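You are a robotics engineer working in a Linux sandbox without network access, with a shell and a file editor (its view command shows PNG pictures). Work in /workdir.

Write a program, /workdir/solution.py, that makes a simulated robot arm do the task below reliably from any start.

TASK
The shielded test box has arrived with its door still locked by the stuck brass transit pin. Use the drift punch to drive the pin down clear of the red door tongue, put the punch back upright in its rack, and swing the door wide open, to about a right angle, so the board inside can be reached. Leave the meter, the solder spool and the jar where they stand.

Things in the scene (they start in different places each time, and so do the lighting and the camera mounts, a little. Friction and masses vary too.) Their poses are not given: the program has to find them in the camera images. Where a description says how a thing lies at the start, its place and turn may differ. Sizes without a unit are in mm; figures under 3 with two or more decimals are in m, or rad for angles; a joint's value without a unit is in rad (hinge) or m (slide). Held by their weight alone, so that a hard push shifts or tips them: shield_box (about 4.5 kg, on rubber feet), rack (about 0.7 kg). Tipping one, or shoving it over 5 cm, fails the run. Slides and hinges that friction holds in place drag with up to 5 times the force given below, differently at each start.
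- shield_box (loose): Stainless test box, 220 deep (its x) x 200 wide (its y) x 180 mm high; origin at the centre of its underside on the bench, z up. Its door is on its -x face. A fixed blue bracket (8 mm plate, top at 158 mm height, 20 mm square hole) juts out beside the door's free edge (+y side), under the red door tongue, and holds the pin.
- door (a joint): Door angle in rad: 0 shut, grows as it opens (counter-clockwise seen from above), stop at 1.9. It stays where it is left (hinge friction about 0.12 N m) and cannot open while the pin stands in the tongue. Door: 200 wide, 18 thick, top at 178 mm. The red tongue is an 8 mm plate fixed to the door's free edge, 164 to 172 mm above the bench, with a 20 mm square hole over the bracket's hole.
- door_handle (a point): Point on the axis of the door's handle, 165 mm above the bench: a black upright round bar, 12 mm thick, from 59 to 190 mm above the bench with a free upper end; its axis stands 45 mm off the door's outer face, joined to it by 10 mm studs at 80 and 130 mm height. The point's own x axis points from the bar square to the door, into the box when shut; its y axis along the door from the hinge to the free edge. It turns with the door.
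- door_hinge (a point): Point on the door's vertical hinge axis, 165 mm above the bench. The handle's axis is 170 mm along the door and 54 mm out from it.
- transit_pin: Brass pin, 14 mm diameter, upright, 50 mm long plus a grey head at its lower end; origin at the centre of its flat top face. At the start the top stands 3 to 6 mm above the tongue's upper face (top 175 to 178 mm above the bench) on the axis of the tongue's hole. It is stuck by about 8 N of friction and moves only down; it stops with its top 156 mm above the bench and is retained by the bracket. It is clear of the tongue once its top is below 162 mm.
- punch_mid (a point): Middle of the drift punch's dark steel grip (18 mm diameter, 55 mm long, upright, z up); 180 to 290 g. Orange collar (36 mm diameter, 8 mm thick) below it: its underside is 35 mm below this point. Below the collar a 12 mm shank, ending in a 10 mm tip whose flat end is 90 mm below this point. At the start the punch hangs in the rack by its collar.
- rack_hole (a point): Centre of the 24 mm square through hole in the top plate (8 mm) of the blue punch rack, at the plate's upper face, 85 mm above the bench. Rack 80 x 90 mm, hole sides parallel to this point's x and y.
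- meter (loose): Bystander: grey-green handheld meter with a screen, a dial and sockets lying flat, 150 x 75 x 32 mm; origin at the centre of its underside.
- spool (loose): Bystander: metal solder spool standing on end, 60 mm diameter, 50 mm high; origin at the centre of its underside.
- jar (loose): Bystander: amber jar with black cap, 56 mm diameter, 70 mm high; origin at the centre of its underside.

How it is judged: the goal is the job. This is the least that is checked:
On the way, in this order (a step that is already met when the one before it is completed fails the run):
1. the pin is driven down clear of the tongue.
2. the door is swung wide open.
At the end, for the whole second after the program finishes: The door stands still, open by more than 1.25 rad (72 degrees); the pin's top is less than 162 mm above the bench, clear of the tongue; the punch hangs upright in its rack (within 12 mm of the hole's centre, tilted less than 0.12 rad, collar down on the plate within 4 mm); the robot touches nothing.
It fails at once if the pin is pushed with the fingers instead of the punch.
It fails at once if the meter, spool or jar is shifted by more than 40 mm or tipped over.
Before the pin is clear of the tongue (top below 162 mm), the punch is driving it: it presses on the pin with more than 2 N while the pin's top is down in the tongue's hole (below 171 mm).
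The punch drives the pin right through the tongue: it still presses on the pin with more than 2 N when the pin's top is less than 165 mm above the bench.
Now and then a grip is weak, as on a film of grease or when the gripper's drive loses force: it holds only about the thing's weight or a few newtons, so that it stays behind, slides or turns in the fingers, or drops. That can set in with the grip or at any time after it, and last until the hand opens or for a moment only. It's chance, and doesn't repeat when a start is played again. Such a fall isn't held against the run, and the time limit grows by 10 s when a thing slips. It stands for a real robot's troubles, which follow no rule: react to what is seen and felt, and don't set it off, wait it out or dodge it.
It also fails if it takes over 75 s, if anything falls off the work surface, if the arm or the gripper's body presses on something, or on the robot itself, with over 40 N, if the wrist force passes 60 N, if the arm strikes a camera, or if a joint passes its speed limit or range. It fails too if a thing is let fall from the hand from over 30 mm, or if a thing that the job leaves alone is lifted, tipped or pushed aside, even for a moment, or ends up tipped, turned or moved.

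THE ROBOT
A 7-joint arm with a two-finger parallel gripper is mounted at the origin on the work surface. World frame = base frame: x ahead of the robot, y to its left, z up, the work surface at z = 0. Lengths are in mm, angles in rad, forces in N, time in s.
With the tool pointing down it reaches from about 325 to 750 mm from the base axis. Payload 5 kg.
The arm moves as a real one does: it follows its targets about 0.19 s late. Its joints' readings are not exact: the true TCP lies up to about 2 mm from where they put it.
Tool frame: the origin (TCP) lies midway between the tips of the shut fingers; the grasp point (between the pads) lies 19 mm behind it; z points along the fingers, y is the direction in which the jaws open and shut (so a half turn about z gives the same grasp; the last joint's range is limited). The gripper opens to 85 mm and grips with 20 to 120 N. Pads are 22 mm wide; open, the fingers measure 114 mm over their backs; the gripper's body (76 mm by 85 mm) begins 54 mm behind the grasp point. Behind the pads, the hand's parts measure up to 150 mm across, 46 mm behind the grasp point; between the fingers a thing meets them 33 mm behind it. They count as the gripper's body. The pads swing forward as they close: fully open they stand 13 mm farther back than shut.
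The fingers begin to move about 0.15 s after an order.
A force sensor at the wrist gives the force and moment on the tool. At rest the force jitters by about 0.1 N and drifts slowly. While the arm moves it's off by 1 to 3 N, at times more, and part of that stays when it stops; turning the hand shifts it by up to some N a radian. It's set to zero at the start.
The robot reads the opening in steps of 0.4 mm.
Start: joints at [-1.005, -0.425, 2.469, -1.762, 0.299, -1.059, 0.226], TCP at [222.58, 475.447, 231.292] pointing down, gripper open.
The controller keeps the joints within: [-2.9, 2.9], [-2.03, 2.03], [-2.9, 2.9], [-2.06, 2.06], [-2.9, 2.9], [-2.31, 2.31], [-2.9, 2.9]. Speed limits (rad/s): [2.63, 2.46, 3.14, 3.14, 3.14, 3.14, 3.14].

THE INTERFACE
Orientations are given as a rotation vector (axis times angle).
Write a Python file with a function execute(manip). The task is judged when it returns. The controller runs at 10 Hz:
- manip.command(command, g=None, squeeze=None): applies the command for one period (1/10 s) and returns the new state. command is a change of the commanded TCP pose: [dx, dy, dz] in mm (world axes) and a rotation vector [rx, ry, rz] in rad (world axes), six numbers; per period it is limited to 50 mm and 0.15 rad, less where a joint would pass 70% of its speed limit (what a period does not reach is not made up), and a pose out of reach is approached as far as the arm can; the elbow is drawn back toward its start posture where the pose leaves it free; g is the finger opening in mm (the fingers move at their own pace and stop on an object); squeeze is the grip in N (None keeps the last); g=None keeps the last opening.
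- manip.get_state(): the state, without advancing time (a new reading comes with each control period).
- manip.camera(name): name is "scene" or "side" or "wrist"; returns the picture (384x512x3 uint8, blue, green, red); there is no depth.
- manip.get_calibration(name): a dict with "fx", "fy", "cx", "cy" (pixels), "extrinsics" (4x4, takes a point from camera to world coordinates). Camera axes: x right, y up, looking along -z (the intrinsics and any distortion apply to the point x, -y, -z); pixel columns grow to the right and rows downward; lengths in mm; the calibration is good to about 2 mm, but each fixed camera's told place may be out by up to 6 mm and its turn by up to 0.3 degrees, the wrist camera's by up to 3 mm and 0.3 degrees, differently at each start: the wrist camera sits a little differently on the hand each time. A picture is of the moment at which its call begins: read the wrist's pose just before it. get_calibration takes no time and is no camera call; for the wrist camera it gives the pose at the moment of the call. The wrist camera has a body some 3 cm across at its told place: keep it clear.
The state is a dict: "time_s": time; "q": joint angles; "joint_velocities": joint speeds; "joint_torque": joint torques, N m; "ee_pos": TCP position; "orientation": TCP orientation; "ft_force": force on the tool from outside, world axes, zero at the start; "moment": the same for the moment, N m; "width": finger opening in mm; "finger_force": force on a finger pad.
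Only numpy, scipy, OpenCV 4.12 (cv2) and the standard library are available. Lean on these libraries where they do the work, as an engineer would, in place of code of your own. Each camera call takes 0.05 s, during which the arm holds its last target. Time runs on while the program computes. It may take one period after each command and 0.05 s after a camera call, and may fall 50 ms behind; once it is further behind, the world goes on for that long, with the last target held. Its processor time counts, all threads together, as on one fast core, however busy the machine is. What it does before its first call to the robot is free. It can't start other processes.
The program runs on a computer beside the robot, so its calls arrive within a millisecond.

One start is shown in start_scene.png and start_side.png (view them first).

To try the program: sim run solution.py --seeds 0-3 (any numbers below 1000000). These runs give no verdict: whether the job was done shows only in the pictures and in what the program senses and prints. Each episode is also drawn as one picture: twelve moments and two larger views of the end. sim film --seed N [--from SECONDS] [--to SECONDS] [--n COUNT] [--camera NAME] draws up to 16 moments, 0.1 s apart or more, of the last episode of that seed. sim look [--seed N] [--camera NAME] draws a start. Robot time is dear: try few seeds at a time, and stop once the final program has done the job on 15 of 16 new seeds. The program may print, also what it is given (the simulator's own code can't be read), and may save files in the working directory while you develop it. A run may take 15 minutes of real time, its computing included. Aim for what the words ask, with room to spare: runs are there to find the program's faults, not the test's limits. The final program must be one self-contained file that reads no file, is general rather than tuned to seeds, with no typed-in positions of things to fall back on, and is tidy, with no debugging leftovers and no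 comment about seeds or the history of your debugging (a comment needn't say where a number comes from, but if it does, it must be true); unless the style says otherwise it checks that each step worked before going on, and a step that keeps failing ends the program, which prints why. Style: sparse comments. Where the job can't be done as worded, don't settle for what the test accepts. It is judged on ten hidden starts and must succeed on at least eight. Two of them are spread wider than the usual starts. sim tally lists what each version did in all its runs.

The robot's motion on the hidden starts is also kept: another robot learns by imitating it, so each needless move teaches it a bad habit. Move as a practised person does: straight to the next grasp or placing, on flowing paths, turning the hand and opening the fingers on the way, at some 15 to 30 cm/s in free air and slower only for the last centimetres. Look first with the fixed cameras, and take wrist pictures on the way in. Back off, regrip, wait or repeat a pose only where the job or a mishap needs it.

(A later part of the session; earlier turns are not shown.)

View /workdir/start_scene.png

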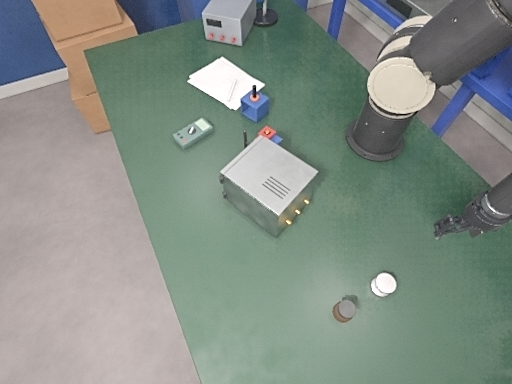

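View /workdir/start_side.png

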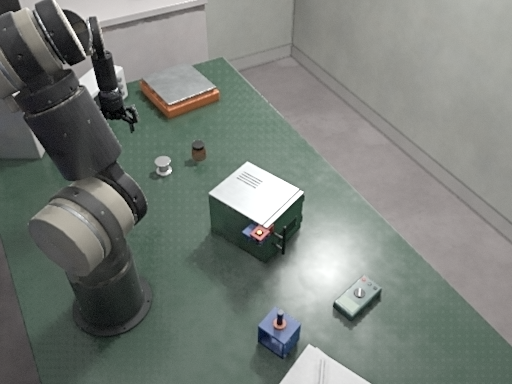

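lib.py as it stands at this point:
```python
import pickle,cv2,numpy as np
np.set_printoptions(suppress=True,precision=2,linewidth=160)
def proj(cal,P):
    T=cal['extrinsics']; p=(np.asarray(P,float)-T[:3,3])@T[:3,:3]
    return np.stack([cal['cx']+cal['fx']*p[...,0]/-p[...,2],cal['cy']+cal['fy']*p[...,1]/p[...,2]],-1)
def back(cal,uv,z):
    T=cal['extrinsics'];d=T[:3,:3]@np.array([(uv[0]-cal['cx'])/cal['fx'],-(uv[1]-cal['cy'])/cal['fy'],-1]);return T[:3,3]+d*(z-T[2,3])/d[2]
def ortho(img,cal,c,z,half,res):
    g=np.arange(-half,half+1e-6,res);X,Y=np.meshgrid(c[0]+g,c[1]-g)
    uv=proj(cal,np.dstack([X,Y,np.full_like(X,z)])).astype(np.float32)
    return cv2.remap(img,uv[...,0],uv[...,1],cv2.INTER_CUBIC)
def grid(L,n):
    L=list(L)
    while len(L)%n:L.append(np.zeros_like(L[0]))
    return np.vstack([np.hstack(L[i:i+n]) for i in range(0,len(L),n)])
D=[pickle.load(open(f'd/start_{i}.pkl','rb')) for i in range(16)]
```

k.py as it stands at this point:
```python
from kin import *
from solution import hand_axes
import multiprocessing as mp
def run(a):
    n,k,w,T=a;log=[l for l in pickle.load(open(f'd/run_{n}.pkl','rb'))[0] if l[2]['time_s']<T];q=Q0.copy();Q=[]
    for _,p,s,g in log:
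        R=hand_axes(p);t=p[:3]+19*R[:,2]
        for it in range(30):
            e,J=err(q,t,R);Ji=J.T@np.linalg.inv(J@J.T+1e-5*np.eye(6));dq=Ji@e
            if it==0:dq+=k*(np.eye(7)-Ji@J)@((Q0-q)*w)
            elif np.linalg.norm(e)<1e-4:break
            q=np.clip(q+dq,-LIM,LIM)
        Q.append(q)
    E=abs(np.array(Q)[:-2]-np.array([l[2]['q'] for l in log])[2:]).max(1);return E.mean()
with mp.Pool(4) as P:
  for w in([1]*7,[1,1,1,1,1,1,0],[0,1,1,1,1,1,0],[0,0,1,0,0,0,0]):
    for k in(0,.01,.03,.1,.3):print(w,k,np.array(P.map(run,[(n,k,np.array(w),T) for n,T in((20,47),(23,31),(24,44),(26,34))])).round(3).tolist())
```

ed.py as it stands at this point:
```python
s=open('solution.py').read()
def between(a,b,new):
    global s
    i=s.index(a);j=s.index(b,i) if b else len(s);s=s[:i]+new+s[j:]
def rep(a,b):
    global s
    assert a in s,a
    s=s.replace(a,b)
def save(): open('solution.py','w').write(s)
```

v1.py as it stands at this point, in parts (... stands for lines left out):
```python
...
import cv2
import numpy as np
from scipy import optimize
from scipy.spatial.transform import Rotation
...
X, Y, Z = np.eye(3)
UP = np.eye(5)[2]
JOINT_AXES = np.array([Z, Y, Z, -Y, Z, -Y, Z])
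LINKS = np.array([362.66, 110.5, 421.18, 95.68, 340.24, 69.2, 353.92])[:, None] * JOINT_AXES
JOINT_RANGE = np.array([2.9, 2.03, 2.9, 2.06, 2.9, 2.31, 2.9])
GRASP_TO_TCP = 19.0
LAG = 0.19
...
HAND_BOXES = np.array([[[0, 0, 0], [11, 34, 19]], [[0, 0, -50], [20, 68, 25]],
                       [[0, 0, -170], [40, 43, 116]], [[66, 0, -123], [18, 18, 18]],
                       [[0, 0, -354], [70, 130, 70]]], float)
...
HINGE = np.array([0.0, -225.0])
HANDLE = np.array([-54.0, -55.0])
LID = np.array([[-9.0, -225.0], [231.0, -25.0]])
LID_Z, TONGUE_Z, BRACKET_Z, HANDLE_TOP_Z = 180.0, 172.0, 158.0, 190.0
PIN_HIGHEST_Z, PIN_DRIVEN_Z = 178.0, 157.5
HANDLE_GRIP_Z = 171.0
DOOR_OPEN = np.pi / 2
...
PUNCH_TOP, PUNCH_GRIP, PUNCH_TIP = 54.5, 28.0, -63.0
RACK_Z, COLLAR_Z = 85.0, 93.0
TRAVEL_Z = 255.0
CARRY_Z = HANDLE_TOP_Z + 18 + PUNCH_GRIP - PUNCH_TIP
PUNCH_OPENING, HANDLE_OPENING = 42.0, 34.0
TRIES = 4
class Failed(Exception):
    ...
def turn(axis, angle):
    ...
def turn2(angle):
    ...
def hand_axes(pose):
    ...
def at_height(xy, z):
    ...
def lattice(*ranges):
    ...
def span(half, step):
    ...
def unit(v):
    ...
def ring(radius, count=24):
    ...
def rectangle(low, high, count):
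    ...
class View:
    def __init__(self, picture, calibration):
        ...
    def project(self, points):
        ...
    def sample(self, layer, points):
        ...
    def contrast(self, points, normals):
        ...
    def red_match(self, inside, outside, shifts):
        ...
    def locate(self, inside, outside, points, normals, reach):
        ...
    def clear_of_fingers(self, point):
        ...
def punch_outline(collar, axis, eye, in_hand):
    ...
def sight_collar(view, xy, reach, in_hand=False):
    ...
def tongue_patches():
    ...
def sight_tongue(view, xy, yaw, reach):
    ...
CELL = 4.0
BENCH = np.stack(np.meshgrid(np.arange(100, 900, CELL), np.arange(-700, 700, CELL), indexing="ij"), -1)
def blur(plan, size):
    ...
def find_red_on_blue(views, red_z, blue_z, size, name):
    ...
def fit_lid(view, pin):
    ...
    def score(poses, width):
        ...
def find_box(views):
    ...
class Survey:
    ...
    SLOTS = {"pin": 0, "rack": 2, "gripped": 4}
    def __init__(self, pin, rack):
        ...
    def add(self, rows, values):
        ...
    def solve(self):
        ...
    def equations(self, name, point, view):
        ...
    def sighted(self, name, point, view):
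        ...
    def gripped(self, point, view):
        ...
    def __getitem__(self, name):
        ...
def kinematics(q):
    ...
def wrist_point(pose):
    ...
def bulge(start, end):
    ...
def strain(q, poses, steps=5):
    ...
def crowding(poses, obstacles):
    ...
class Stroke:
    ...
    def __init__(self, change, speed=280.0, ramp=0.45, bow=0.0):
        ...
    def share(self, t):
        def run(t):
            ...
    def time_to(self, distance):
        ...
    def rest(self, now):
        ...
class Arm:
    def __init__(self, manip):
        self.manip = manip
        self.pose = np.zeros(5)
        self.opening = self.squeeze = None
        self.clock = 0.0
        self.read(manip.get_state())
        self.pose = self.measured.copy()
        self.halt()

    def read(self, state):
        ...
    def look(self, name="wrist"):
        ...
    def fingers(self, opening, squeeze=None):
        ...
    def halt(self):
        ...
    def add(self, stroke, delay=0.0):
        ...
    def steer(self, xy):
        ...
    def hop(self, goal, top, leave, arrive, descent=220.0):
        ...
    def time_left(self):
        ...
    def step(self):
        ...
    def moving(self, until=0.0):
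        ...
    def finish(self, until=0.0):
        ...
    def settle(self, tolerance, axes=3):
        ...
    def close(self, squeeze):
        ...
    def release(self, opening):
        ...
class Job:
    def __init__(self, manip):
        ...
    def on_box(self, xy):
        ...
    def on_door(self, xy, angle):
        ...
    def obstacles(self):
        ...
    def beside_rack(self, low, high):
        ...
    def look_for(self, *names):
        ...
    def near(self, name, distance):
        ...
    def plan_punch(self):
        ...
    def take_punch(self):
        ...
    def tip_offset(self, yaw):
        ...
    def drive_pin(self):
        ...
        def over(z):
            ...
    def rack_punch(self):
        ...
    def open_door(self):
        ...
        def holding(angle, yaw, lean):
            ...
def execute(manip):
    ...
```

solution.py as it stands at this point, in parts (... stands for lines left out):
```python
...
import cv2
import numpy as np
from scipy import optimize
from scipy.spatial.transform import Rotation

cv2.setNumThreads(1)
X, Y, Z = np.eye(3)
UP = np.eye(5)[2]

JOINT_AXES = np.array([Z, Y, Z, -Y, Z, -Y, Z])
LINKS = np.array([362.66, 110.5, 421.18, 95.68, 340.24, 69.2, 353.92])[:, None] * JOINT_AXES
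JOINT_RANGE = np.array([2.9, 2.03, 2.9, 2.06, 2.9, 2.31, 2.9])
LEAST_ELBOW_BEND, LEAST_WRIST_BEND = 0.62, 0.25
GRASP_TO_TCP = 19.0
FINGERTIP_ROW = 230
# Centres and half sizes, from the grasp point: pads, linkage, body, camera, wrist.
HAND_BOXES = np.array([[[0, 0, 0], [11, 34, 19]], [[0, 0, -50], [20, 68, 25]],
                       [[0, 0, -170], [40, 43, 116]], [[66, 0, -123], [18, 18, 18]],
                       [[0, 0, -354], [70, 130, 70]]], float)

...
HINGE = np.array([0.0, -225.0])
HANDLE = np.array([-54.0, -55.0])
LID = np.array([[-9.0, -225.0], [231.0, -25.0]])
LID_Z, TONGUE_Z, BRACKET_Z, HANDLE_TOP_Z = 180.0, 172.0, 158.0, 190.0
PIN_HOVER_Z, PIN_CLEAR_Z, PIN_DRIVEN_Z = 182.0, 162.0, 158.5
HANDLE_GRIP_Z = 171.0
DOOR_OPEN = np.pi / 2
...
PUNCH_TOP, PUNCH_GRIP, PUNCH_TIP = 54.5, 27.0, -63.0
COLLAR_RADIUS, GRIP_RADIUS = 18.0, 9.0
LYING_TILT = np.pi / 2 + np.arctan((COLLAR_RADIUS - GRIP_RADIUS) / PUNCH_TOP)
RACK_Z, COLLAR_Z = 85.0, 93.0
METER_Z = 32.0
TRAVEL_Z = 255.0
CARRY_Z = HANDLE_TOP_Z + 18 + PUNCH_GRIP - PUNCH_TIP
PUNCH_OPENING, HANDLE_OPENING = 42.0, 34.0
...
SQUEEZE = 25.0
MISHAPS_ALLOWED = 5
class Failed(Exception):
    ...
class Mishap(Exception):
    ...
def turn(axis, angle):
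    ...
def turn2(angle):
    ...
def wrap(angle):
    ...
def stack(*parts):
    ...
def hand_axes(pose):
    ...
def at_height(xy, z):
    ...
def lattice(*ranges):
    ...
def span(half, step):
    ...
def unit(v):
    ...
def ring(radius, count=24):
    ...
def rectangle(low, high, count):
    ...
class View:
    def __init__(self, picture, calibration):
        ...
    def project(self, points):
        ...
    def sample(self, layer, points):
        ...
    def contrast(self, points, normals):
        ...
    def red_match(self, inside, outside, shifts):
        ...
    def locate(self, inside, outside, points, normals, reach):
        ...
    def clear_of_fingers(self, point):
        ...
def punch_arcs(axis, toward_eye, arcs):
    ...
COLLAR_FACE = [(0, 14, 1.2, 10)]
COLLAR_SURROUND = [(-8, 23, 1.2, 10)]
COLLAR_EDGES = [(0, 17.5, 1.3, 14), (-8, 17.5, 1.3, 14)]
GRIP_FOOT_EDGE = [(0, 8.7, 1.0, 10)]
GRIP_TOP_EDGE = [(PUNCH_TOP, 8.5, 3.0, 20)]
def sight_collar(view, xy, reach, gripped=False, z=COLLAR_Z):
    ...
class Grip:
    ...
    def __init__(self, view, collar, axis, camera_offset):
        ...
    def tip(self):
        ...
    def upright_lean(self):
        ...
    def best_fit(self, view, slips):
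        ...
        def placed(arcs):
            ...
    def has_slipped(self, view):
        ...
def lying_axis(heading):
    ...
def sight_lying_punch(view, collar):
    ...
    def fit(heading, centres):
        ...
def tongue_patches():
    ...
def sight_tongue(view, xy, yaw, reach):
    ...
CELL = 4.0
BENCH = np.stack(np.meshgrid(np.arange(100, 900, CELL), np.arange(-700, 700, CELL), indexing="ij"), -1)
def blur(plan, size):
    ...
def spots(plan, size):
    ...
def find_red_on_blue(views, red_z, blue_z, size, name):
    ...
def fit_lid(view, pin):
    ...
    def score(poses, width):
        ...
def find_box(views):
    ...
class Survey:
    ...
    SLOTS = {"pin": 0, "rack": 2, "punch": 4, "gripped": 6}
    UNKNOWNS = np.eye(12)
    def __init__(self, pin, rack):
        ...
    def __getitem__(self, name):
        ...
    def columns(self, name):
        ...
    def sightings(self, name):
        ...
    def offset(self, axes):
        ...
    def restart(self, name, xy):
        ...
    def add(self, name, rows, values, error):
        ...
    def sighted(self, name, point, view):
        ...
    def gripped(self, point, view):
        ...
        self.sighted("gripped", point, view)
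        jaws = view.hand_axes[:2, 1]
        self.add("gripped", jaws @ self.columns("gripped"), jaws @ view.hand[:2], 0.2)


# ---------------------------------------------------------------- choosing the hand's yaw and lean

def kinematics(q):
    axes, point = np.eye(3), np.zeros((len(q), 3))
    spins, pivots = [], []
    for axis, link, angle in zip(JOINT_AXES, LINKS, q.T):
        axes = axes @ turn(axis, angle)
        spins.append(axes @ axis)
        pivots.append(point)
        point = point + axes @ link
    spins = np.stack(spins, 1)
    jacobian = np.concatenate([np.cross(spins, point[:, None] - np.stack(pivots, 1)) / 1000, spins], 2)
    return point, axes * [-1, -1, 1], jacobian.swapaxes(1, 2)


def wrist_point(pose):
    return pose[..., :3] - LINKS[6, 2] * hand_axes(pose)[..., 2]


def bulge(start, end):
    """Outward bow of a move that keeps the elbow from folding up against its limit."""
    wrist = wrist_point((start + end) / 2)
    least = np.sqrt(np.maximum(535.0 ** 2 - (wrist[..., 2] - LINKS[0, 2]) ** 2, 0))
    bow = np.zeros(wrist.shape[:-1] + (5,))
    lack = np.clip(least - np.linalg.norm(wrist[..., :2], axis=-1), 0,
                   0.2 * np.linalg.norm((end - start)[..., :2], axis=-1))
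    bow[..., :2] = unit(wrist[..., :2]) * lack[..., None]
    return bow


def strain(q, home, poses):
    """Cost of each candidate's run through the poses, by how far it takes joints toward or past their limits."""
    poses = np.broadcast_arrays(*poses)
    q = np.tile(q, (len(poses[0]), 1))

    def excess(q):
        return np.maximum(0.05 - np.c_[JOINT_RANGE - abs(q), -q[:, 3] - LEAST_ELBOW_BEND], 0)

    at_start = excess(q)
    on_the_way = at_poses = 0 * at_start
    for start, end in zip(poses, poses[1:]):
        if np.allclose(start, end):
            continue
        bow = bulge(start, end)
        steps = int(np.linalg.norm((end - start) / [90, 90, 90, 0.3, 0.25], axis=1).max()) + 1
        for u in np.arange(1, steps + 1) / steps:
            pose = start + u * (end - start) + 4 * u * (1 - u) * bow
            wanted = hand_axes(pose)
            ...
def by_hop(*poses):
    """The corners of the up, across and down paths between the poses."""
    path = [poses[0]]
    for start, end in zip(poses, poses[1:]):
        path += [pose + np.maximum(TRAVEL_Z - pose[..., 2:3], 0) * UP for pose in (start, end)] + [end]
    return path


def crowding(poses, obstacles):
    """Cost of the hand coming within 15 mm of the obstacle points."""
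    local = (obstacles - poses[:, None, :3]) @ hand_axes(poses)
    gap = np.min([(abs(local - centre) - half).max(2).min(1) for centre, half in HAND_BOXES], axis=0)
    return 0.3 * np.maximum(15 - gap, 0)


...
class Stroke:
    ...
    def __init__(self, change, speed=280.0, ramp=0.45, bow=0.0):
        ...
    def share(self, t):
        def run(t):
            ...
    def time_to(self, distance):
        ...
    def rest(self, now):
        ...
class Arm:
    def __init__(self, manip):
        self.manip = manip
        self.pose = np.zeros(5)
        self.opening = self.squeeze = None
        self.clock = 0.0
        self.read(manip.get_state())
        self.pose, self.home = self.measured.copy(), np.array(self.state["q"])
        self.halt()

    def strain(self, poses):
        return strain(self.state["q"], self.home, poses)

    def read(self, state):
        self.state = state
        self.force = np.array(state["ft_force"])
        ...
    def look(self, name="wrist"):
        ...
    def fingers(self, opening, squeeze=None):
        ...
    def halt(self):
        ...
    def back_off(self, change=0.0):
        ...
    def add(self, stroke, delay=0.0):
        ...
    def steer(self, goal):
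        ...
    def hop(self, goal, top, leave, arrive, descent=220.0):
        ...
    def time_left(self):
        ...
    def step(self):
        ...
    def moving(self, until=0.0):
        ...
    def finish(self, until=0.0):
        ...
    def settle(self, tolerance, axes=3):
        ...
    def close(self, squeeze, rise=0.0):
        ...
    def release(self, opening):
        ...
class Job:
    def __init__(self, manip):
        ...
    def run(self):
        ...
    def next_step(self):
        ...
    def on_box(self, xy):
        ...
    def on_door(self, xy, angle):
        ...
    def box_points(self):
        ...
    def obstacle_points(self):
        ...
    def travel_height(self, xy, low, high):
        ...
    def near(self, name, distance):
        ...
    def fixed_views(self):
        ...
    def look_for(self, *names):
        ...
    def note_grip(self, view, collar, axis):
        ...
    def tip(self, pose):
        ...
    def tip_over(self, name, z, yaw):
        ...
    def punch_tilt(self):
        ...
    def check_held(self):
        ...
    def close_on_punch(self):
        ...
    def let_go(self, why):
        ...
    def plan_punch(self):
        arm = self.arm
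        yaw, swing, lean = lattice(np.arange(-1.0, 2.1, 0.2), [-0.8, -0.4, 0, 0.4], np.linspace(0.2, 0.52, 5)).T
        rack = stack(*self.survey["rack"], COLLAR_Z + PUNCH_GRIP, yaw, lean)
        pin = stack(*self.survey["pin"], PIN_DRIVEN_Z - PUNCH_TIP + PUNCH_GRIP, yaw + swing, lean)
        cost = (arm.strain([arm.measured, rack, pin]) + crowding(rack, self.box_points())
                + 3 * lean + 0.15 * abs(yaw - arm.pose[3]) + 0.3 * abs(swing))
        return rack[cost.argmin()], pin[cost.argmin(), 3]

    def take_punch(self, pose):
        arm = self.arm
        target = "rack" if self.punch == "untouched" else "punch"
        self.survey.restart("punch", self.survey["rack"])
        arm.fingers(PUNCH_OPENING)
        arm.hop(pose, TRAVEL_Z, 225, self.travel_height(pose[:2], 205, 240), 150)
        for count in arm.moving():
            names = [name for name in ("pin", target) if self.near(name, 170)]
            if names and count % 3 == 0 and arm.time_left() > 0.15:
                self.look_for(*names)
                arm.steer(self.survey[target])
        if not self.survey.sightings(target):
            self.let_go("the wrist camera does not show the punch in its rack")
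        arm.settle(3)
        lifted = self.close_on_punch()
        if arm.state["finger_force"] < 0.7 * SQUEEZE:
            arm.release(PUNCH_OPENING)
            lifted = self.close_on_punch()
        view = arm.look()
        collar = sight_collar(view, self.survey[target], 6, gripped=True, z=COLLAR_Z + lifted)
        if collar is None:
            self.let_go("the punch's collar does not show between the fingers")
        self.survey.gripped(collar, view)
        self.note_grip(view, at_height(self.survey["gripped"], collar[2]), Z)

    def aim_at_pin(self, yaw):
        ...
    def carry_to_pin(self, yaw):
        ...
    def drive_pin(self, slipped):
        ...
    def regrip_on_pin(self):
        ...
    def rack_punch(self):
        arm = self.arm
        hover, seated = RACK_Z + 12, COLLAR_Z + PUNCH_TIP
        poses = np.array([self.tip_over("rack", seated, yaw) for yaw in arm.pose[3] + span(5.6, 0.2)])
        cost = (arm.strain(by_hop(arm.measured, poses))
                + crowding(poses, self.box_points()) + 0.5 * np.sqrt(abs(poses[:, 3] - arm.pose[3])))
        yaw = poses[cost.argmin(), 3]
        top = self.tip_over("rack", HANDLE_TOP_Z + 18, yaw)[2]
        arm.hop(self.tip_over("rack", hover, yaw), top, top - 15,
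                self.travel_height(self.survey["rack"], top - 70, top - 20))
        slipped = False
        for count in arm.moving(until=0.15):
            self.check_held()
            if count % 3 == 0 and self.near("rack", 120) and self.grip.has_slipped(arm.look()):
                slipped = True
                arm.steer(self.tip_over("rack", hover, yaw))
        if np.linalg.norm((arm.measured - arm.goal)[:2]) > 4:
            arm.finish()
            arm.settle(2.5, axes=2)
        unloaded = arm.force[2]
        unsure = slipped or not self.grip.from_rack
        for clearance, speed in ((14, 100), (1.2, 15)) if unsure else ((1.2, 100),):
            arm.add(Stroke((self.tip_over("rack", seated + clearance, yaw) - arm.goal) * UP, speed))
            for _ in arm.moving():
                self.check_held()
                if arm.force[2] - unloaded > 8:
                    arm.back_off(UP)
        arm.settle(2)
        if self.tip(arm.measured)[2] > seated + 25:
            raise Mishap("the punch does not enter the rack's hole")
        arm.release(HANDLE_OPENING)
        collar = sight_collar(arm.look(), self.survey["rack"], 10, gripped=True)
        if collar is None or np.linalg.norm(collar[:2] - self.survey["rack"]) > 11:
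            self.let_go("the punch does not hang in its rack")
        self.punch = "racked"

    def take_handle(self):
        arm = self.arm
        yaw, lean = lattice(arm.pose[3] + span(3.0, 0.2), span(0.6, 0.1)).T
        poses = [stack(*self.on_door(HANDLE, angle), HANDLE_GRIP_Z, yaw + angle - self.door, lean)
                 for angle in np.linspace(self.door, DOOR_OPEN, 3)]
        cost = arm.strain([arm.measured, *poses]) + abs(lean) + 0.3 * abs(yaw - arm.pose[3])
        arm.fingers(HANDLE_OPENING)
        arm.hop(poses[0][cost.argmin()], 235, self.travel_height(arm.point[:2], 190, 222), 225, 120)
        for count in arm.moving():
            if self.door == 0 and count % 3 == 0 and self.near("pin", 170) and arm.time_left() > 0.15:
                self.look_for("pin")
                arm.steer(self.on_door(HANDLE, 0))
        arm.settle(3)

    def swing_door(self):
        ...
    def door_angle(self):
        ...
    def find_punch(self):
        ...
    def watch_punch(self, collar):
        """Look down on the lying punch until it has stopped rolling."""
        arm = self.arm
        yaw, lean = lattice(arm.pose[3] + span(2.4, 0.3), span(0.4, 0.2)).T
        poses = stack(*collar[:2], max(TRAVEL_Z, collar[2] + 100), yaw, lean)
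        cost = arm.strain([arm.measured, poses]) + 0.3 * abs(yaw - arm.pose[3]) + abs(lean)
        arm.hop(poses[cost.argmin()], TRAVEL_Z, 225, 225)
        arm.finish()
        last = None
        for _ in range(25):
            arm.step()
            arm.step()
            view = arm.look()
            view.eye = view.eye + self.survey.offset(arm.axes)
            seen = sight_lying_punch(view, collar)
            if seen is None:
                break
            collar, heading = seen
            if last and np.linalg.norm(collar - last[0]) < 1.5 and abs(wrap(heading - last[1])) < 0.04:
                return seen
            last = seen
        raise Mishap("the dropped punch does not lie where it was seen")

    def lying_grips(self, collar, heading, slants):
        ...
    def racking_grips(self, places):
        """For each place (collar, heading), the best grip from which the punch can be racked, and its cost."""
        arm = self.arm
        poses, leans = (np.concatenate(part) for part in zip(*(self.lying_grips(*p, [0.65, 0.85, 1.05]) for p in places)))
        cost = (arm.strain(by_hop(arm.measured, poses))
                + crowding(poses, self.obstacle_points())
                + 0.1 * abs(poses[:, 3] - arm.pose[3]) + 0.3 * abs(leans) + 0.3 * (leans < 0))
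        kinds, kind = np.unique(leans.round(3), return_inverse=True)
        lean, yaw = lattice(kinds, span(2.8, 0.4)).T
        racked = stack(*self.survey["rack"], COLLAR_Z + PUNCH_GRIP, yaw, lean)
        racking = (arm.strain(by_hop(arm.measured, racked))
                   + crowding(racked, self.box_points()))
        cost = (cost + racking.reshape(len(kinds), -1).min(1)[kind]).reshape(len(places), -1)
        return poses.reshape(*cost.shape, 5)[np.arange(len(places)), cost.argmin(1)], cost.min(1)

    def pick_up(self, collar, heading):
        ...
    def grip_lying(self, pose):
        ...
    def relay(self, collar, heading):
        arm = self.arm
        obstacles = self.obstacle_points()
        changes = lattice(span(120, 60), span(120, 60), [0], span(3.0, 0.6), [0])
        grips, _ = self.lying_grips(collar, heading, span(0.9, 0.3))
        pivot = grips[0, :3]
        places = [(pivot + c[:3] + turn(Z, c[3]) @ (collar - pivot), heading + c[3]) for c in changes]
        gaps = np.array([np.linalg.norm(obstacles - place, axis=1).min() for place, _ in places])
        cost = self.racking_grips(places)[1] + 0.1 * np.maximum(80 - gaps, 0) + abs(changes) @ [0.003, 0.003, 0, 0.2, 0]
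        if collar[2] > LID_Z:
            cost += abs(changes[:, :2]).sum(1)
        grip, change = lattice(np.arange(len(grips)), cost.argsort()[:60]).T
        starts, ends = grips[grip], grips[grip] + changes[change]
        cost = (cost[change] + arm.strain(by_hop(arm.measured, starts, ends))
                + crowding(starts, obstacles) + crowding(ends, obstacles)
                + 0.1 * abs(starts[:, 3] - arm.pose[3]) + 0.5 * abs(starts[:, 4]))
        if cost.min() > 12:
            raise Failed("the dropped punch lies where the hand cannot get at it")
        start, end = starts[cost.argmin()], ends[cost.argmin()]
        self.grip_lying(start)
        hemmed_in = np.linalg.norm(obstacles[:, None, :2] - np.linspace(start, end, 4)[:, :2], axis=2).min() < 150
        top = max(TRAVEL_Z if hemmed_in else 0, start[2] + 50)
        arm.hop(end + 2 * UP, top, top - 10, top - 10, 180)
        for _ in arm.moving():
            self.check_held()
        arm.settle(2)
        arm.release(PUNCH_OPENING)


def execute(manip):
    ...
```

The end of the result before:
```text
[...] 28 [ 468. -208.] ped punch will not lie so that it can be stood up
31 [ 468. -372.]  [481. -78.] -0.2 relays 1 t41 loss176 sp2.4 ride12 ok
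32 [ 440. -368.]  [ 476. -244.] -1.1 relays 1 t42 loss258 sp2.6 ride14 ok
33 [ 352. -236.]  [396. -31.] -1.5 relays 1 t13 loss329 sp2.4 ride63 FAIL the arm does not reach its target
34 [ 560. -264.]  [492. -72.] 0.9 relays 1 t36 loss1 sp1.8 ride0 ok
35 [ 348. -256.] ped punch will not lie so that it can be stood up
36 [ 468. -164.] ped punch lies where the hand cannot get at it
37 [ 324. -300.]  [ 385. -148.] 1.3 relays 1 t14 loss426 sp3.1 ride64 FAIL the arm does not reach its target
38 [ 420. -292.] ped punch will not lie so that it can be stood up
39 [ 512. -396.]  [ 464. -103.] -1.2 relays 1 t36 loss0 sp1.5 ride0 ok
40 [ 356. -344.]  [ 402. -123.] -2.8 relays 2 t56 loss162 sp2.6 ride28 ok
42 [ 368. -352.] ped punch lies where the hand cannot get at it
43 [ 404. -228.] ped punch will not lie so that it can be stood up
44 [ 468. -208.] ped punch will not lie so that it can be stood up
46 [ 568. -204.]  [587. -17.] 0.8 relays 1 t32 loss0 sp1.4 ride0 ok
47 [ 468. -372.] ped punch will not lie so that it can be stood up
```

```bash
cd /workdir; cp solution.py v2.py; cat > k.py <<'E'
from lib import *
from solution import *
import glob
Xs=[];Q=[]
for f in glob.glob('d/run_*.pkl'):
    for w,p,s,g in pickle.load(open(f,'rb'))[0][::2]:
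        R=Rotation.from_rotvec(s['orientation']).as_matrix();W=s['ee_pos']-372.9*R[:,2];az=np.arctan2(W[1],W[0])
        y=p[3]+wrap(np.arctan2(R[0,1],-R[1,1])-p[3]);Xs.append([np.hypot(*W[:2]),W[2]-363,az,y-az]);Q.append(s['q'])
r,h,az,rel=np.array(Xs).T;Q=np.array(Q);d=np.hypot(r,h)
def fit(n,y,A,m):
    A=np.array(A).T[m];c=np.linalg.lstsq(A,y[m])[0];e=A@c-y[m];print(n,c.round(5).tolist(),m.sum(),e.std().round(3),np.percentile(e,[2,98]))
o=np.ones(len(r))
fit('q1',Q[:,0]-az,[o,r-600,h,rel],(Q[:,0]>-2.86)&(Q[:,0]<-2.45))
fit('q4',Q[:,3],[o,d-500,h,rel],(d<560)&(Q[:,3]>-2.05))
fit('q4',Q[:,3],[o,d-750],(d>720))
fit('q7',Q[:,6],[o,rel],rel<-2)
fit('q3',Q[:,2],[o,rel,h],rel>.5)
print(Q.min(0),Q.max(0),rel.min(),rel.max())
E
python k.py
```

```text
q1 [-2.37202, -0.00194, 0.00039, -0.02292] 982 0.052 [-0.11  0.13]
q4 [-1.96, 0.00289, -0.00028, -0.03254] 930 0.025 [-0.06  0.08]
q4 [-0.86743, 0.00668] 191 0.036 [-0.08  0.06]
q7 [0.2893, -0.78278] 76 0.351 [-0.39  0.61]
q3 [2.6634, 0.10292, -0.00163] 1389 0.11 [-0.22  0.26]
[-2.9  -1.51  1.61 -2.02 -0.15 -2.23 -2.11] [-1.01 -0.09  2.86 -0.59  1.52 -0.46  2.69] -2.595992753724092 2.422852168530834
```

```bash
cd /workdir; python - <<'E'
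from ed import *
between("JOINT_AXES =","GRASP_TO_TCP =","SHOULDER_Z, WRIST_TO_GRASP = 363.0, 354.0\n")
between("def kinematics","def crowding",'''def wrist_point(pose):
    """The wrist's centre, from the shoulder."""
    return pose[..., :3] - WRIST_TO_GRASP * hand_axes(pose)[..., 2] - SHOULDER_Z * Z


def bulge(start, end):
    """Bow of a move that keeps the wrist near a straight line, and the elbow from folding up."""
    wrist = (wrist_point(start) + wrist_point(end)) / 2
    lack = np.sqrt(max(535.0 ** 2 - wrist[2] ** 2, 0)) - np.linalg.norm(wrist[:2])
    lack = np.clip(lack, 0, 0.2 * np.linalg.norm(wrist_point(end) - wrist_point(start)))
    return np.r_[wrist[:2] + lack * unit(wrist[:2]) - wrist_point((start + end) / 2)[:2], 0, 0, 0]


def strain(*poses):
    """Cost of nearing the limits of the base, elbow and last joint; the angles are fits to recorded motion."""
    worst = 0.0
    for pose in poses:
        x, y, height = wrist_point(pose).T
        radius, bearing = np.hypot(x, y), np.arctan2(y, x)
        reach, twist = np.hypot(radius, height), pose[..., 3] - bearing
        base = bearing - 2.37 - 0.00194 * (radius - 600) + 0.0004 * height - 0.02 * twist
        elbow = -1.96 + 0.0029 * (reach - 500) - 0.0003 * height - 0.03 * twist
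        excess = [-2.79 - base, -1.99 - elbow, 0.007 * (reach - 765), abs(twist + 0.12) - 2.62]
        worst = np.maximum(worst, np.maximum(excess, 0))
    return 30 * worst.sum(0)


''')
rep('''self.pose, self.home = self.measured.copy(), np.array(self.state["q"])''',"self.pose = self.measured.copy()")
between("    def strain(self","    def read","")
rep("arm.strain([arm.measured, rack, pin])","strain(rack, rack + 130 * UP, pin)")
rep('''arm.strain(by_hop(arm.measured, poses))
                + crowding(poses, self.box_points())''','''strain(poses, poses + 130 * UP) + crowding(poses, self.box_points())
               ''')
rep("arm.strain([arm.measured, *poses])","strain(*poses)")
rep("DOOR_OPEN, 3)]","DOOR_OPEN, 6)]")
rep("arm.strain([arm.measured, poses])","strain(poses)")
rep('''arm.strain(by_hop(arm.measured, poses))
                + crowding''',"strain(poses, poses + 200 * UP) + crowding")
between("        racking = (","        cost = (cost + racking","        racking = strain(racked, racked + 130 * UP) + crowding(racked, self.box_points())\n")
rep("span(2.8, 0.4)","span(3.0, 0.2)")
rep("arm.strain(by_hop(arm.measured, starts, ends))\n               ","strain(starts, ends)")
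rep("        arm = self.arm\n        yaw, swing","        arm = self.arm\n        yaw, swing")
save()
E
grep -n 'strain' solution.py
export OMP_NUM_THREADS=1 OPENBLAS_NUM_THREADS=1; python mock.py nom 16; python mock.py wide 60 | grep -v 'ride0 ok'; python mock.py drop 48 | sed 's/pin.*rack \[/[/; s/\] .* drop /] /; s/racked.*relays/relays/'
```

```text
405:def strain(*poses):
700:        cost = (strain(rack, rack + 130 * UP, pin) + crowding(rack, self.box_points())
792:        cost = (strain(poses, poses + 130 * UP) + crowding(poses, self.box_points())
829:        cost = strain(*poses) + abs(lean) + 0.3 * abs(yaw - arm.pose[3])
912:        cost = strain(poses) + 0.3 * abs(yaw - arm.pose[3]) + abs(lean)
943:        cost = (strain(poses, poses + 200 * UP) + crowding(poses, self.obstacle_points())
948:        racking = strain(racked, racked + 130 * UP) + crowding(racked, self.box_points())
992:        cost = (cost[change] + strain(starts, ends) + crowding(starts, obstacles) + crowding(ends, obstacles)
0 pin [459.  11.] 94 rack [ 440. -368.] [1.4  0.28] 1.4 cpu0.02 racked [1.4  0.28] door [0.6 0.1] relays 0 t19 loss0 sp1.5 ride0 ok
1 pin [494. 149.] 115 rack [ 352. -236.] [-0.4  0.2] -0.4 cpu0.01 racked [-0.4  0.2] door [-0.8 -0.3] relays 0 t19 loss0 sp1.5 ride8 ok
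2 pin [492.  90.] 96 rack [ 560. -264.] [1.2 0.2] 1.2 cpu0.02 racked [1.2 0.2] door [0.8 0.2] relays 0 t19 loss0 sp1.2 ride0 ok
3 pin [437.  40.] 107 rack [ 348. -256.] [-0.2  0.2] -0.2 cpu0.01 racked [-0.2  0.2] door [-0.6 -0.1] relays 0 t18 loss0 sp1.4 ride6 ok
4 pin [462. 160.] 96 rack [ 468. -164.] [1.  0.2] 1.0 cpu0.01 racked [1.  0.2] door [0.8 0.1] relays 0 t18 loss0 sp1.1 ride5 ok
5 pin [456.  39.] 101 rack [ 324. -300.] [-0.   0.2] -0.0 cpu0.01 racked [-0.   0.2] door [0.2 0.2] relays 0 t19 loss0 sp1.3 ride0 ok
6 pin [513.  43.] 102 rack [ 420. -292.] [1.  0.2] 1.0 cpu0.01 racked [1.  0.2] door [0.8 0.3] relays 0 t19 loss0 sp1.1 ride0 ok
7 pin [392. 174.] 99 rack [ 512. -396.] [1.6  0.44] 1.6 cpu0.02 racked [1.6  0.44] door [1.  0.1] relays 0 t21 loss0 sp1.3 ride0 ok
8 pin [500.  64.] 112 rack [ 356. -344.] [0.8  0.28] 0.8 cpu0.01 racked [0.8  0.28] door [1.  0.3] relays 0 t20 loss0 sp1.2 ride4 ok
9 pin [452. -73.] 112 rack [ 468. -184.] [1.2 0.2] 1.2 cpu0.01 racked [1.2 0.2] door [0.8 0.2] relays 0 t16 loss0 sp1.4 ride2 ok
10 pin [465.   7.] 97 rack [ 368. -352.] [0.8  0.28] 0.8 cpu0.01 racked [0.8  0.28] door [0.8 0.2] relays 0 t19 loss0 sp1.2 ride5 ok
11 pin [469. 159.] 95 rack [ 404. -228.] [0.4 0.2] 0.4 cpu0.02 racked [0.4 0.2] door [0.6 0.1] relays 0 t19 loss0 sp1.3 ride6 ok
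12 pin [402. 163.] 98 rack [ 468. -208.] [1.2 0.2] 1.2 cpu0.02 racked [1.2 0.2] door [1.  0.1] relays 0 t18 loss0 sp1.7 ride4 ok
13 pin [483. -16.] 100 rack [ 484. -228.] [1.2 0.2] 1.2 cpu0.01 racked [1.2 0.2] door [0.8 0.2] relays 0 t17 loss0 sp1.2 ride2 ok
14 pin [526.  77.] 114 rack [ 568. -204.] [1.2 0.2] 1.2 cpu0.01 racked [1.2 0.2] door [1.  0.4] relays 0 t18 loss0 sp1.2 ride0 ok
15 pin [472.  12.] 95 rack [ 468. -372.] [1.6  0.28] 1.6 cpu0.02 racked [1.6  0.28] door [0.8 0.2] relays 0 t19 loss0 sp1.5 ride0 ok
0 pin [487.  18.] 118 rack [ 303. -436.] [1.   0.52] 1.0 cpu0.02 relays 0 t9 loss136 sp1.1 ride62 FAIL the arm does not reach its target
1 pin [462. 216.] 97 rack [ 336. -193.] [-0.    0.36] -0.0 cpu0.01 racked [-0.    0.36] door [-0.2 -0.2] relays 0 t19 loss1 sp1.4 ride11 ok
2 pin [412.  27.] 109 rack [ 551. -416.] [1.8  0.52] 1.4 cpu0.02 racked [1.6  0.52] door [0.8 0.1] relays 0 t20 loss1 sp1.3 ride2 ok
7 pin [485. 200.] 97 rack [ 538. -381.] [1.4  0.44] 1.4 cpu0.01 racked [1.4  0.44] door [1.  0.2] relays 0 t21 loss0 sp1.0 ride2 ok
8 pin [425. 226.] 120 rack [ 392. -235.] [0.4 0.2] 0.4 cpu0.01 racked [0.4 0.2] door [1.  0.2] relays 0 t20 loss0 sp1.4 ride6 ok
12 pin [410. 215.] 99 rack [ 351. -393.] [1.   0.36] 1.0 cpu0.02 racked [1.   0.36] door [1. 0.] relays 0 t22 loss1 sp1.6 ride7 ok
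16 pin [473.  65.] 110 rack [ 320. -349.] [0.6  0.36] 0.6 cpu0.01 racked [0.6  0.36] door [0.8 0.2] relays 0 t20 loss0 sp1.2 ride5 ok
19 pin [444. 209.] 97 rack [ 378. -424.] [1.2  0.44] 1.2 cpu0.01 racked [1.2  0.44] door [1. 0.] relays 0 t23 loss12 sp1.5 ride11 ok
20 pin [416.  74.] 101 rack [ 329. -304.] [0.2  0.28] 0.2 cpu0.01 racked [0.2  0.28] door [0.2 0. ] relays 0 t19 loss0 sp1.2 ride7 ok
22 pin [433.  -2.] 103 rack [ 318. -270.] [-0.    0.28] -0.0 cpu0.01 racked [-0.    0.28] door [-0.   0.1] relays 0 t18 loss0 sp1.3 ride4 ok
23 pin [499. 126.] 111 rack [ 331. -410.] [1.   0.44] 1.0 cpu0.01 racked [1.   0.44] door [1.  0.3] relays 0 t32 loss119 sp1.3 ride121 ok
24 pin [426.  58.] 108 rack [ 474. -308.] [1.  0.2] 1.0 cpu0.01 racked [1.  0.2] door [0.8 0. ] relays 0 t19 loss0 sp1.4 ride6 ok
25 pin [392. -60.] 85 rack [ 359. -344.] [0.8  0.28] 0.4 cpu0.01 racked [0.8  0.28] door [0.6 0.2] relays 0 t18 loss0 sp1.3 ride3 ok
26 pin [458.   8.] 118 rack [ 312. -255.] [-0.4   0.28] -0.4 cpu0.01 racked [-0.4   0.28] door [-0.6 -0.2] relays 0 t18 loss0 sp1.4 ride10 ok
27 pin [500.  31.] 122 rack [ 329. -356.] [0.6  0.36] 0.6 cpu0.01 racked [0.6  0.36] door [1.  0.3] relays 0 t20 loss0 sp1.2 ride5 ok
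30 pin [407.  64.] 116 rack [ 320. -286.] [-0.    0.28] -0.0 cpu0.01 racked [-0.    0.28] door [-0.  0.] relays 0 t18 loss0 sp1.4 ride6 ok
32 pin [392. 106.] 112 rack [ 411. -356.] [1.2  0.28] 1.2 cpu0.01 racked [1.2  0.28] door [1.  0.1] relays 0 t20 loss0 sp1.6 ride4 ok
33 pin [449. 105.] 109 rack [ 581. -374.] [1.6  0.44] 1.6 cpu0.01 racked [1.6  0.44] door [1.  0.1] relays 0 t21 loss0 sp1.1 ride3 ok
34 pin [361. 193.] 104 rack [ 368. -271.] [0.2 0.2] 0.2 cpu0.02 racked [0.2 0.2] door [0.2 0.1] relays 0 t23 loss34 sp1.5 ride62 ok
35 pin [428.  73.] 89 rack [ 589. -194.] [1.2 0.2] 1.2 cpu0.01 racked [1.2 0.2] door [0.8 0.1] relays 0 t18 loss0 sp1.5 ride4 ok
37 pin [501. 132.] 98 rack [ 312. -257.] [-0.4   0.28] -0.4 cpu0.02 racked [-0.4   0.28] door [-0.6 -0.3] relays 0 t19 loss0 sp1.7 ride12 ok
38 pin [457.  12.] 122 rack [ 521. -275.] [1.2 0.2] 1.2 cpu0.01 racked [1.2 0.2] door [1.  0.2] relays 0 t18 loss0 sp1.3 ride3 ok
39 pin [460.  96.] 108 rack [ 333. -360.] [0.8  0.44] 0.8 cpu0.01 racked [0.8  0.44] door [0.8 0.2] relays 0 t20 loss0 sp1.1 ride4 ok
40 pin [506. 141.] 113 rack [ 591. -424.] [2.   0.52] 2.0 cpu0.01 racked [2.   0.52] door [1.  0.4] relays 0 t23 loss5 sp1.2 ride4 ok
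41 pin [551. 163.] 119 rack [ 330. -225.] [-0.4   0.28] -0.4 cpu0.02 racked [-0.4   0.28] door [-1.  -0.5] relays 0 t20 loss0 sp2.0 ride9 ok
42 pin [515.  67.] 89 rack [ 565. -259.] [1.2 0.2] 1.2 cpu0.01 racked [1.2 0.2] door [0.8 0.2] relays 0 t18 loss0 sp1.2 ride2 ok
44 pin [385.  15.] 91 rack [ 420. -188.] [0.6  0.28] 0.6 cpu0.01 racked [0.6  0.28] door [0.6 0.2] relays 0 t17 loss0 sp1.5 ride3 ok
48 pin [438. 113.] 111 rack [ 454. -259.] [1.2 0.2] 1.2 cpu0.01 racked [1.2 0.2] door [1.  0.1] relays 0 t19 loss0 sp1.5 ride5 ok
49 pin [433. 112.] 111 rack [ 415. -278.] [0.8 0.2] 0.8 cpu0.01 racked [0.8 0.2] door [0.8 0.1] relays 0 t19 loss0 sp1.2 ride5 ok
52 pin [483. 107.] 107 rack [ 456. -438.] [1.6  0.52] 1.6 cpu0.01 racked [1.6  0.52] door [1.  0.2] relays 0 t23 loss10 sp1.4 ride9 ok
53 pin [362. 148.] 89 rack [ 396. -197.] [0.2 0.2] 0.2 cpu0.01 racked [0.2 0.2] door [0.2 0.2] relays 0 t20 loss31 sp1.7 ride52 ok
54 pin [404.  90.] 88 rack [ 315. -290.] [-0.    0.28] -0.0 cpu0.01 racked [-0.    0.28] door [-0.   0.1] relays 0 t19 loss0 sp1.3 ride3 ok
58 pin [422. 195.] 119 rack [ 368. -386.] [1.   0.36] 1.0 cpu0.02 racked [1.   0.36] door [1.  0.1] relays 0 t21 loss0 sp1.5 ride5 ok
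59 pin [478. 180.] 92 rack [ 327. -342.] [0.6  0.36] 0.6 cpu0.01 racked [0.6  0.36] door [0.6 0.1] relays 0 t21 loss1 sp1.2 ride5 ok
0 [ 440. -368.] [ 445. -127.] -3.0 relays 1 t38 loss26 sp2.2 ride9 ok
1 [ 352. -236.] [457. -28.] 2.8 relays 1 t34 loss1 sp1.5 ride12 ok
2 [ 560. -264.] [ 513. -146.] -2.6 relays 1 t42 loss633 sp6.7 ride24 ok
3 [ 348. -256.] [ 272. -153.] 0.5 relays 0 t29 loss153 sp4.4 ride26 ok
5 [ 324. -300.] [357. -89.] -1.3 relays 1 t42 loss399 sp5.1 ride40 ok
6 [ 420. -292.] [ 539. -220.] -0.8 relays 1 t35 loss1 sp1.1 ride0 ok
7 [ 512. -396.] [456. -86.] -1.7 relays 1 t40 loss59 sp2.0 ride51 ok
8 [ 356. -344.] [ 362. -230.] 1.8 relays 1 t37 loss63 sp2.4 ride38 ok
10 [ 368. -352.] [ 410. -122.] -2.2 relays 1 t15 loss156 sp3.5 ride42 FAIL the arm does not reach its target
11 [ 404. -228.] [479. -57.] -3.0 relays 1 t32 loss1 sp1.3 ride38 ok
12 [ 468. -208.] [485. -39.] -2.0 relays 1 t32 loss1 sp1.7 ride40 ok
13 [ 484. -228.] [360. -45.] -1.5 relays 0 t29 loss350 sp5.1 ride49 ok
14 [ 568. -204.] [501. -80.] 2.3 relays 1 t40 loss1692 sp7.0 ride26 ok
15 [ 468. -372.] [ 502. -200.] -2.9 relays 1 t40 loss647 sp2.3 ride19 ok
16 [ 440. -368.] [ 475. -124.] -1.0 relays 1 t36 loss6 sp1.3 ride4 ok
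17 [ 352. -236.] [461.   2.] -0.8 relays 0 t25 loss25 sp1.5 ride6 ok
18 [ 560. -264.] [484. -78.] -2.6 relays 1 t35 loss1 sp1.2 ride27 ok
19 [ 348. -256.] [ 429. -103.] -2.8 relays 1 t35 loss1 sp1.7 ride32 ok
20 [ 468. -164.] [514.  18.] 0.1 relays 0 t23 loss1 sp1.3 ride2 ok
21 [ 324. -300.] [ 469. -154.] -2.6 relays 1 t37 loss1 sp2.1 ride29 ok
23 [ 512. -396.] [449. -58.] -2.4 relays 1 t32 loss1 sp1.3 ride37 ok
24 [ 356. -344.] [ 429. -221.] 0.0 relays 1 t34 loss1 sp1.2 ride0 ok
25 [ 468. -184.] [ 462. -169.] -0.8 relays 1 t5 loss0 sp1.1 ride0 FAIL the dropped punch lies where the hand cannot get at it
26 [ 368. -352.] [ 295. -128.] 1.3 relays 1 t16 loss622 sp3.1 ride68 FAIL the arm does not reach its target
27 [ 404. -228.] [474.  43.] -1.1 relays 0 t24 loss1 sp1.3 ride43 ok
28 [ 468. -208.] [429.  33.] -2.9 relays 1 t35 loss51 sp2.3 ride46 ok
31 [ 468. -372.] [481. -78.] -0.2 relays 1 t35 loss1 sp1.1 ride0 ok
32 [ 440. -368.] [ 476. -244.] -1.1 relays 1 t42 loss257 sp3.8 ride28 ok
33 [ 352. -236.] [396. -31.] -1.5 relays 0 t25 loss32 sp2.3 ride60 ok
34 [ 560. -264.] [492. -72.] 0.9 relays 1 t35 loss296 sp3.5 ride10 ok
35 [ 348. -256.] [416. -86.] 2.8 relays 1 t35 loss12 sp2.0 ride33 ok
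36 [ 468. -164.] [455. -64.] -0.6 relays 1 t37 loss59 sp2.8 ride42 ok
37 [ 324. -300.] [ 385. -148.] 1.3 relays 1 t14 loss412 sp2.5 ride67 FAIL the arm does not reach its target
38 [ 420. -292.] [ 471. -116.] -2.9 relays 1 t39 loss1 sp1.5 ride5 ok
39 [ 512. -396.] [ 464. -103.] -1.2 relays 1 t34 loss1 sp1.6 ride58 ok
40 [ 356. -344.] [ 402. -123.] -2.8 relays 1 t12 loss159 sp2.8 ride46 FAIL the arm does not reach its target
42 [ 368. -352.] [388. -94.] 1.2 relays 1 t47 loss385 sp3.7 ride126 ok
43 [ 404. -228.] [468. -28.] 2.1 relays 1 t35 loss1 sp1.3 ride40 ok
44 [ 468. -208.] [452. -79.] 2.9 relays 1 t37 loss2894 sp3.3 ride127 FAIL the arm does not reach its target
46 [ 568. -204.] [587. -17.] 0.8 relays 1 t34 loss1 sp1.5 ride44 ok
47 [ 468. -372.] [ 474. -209.] -2.5 relays 1 t37 loss1 sp2.0 ride24 ok
```

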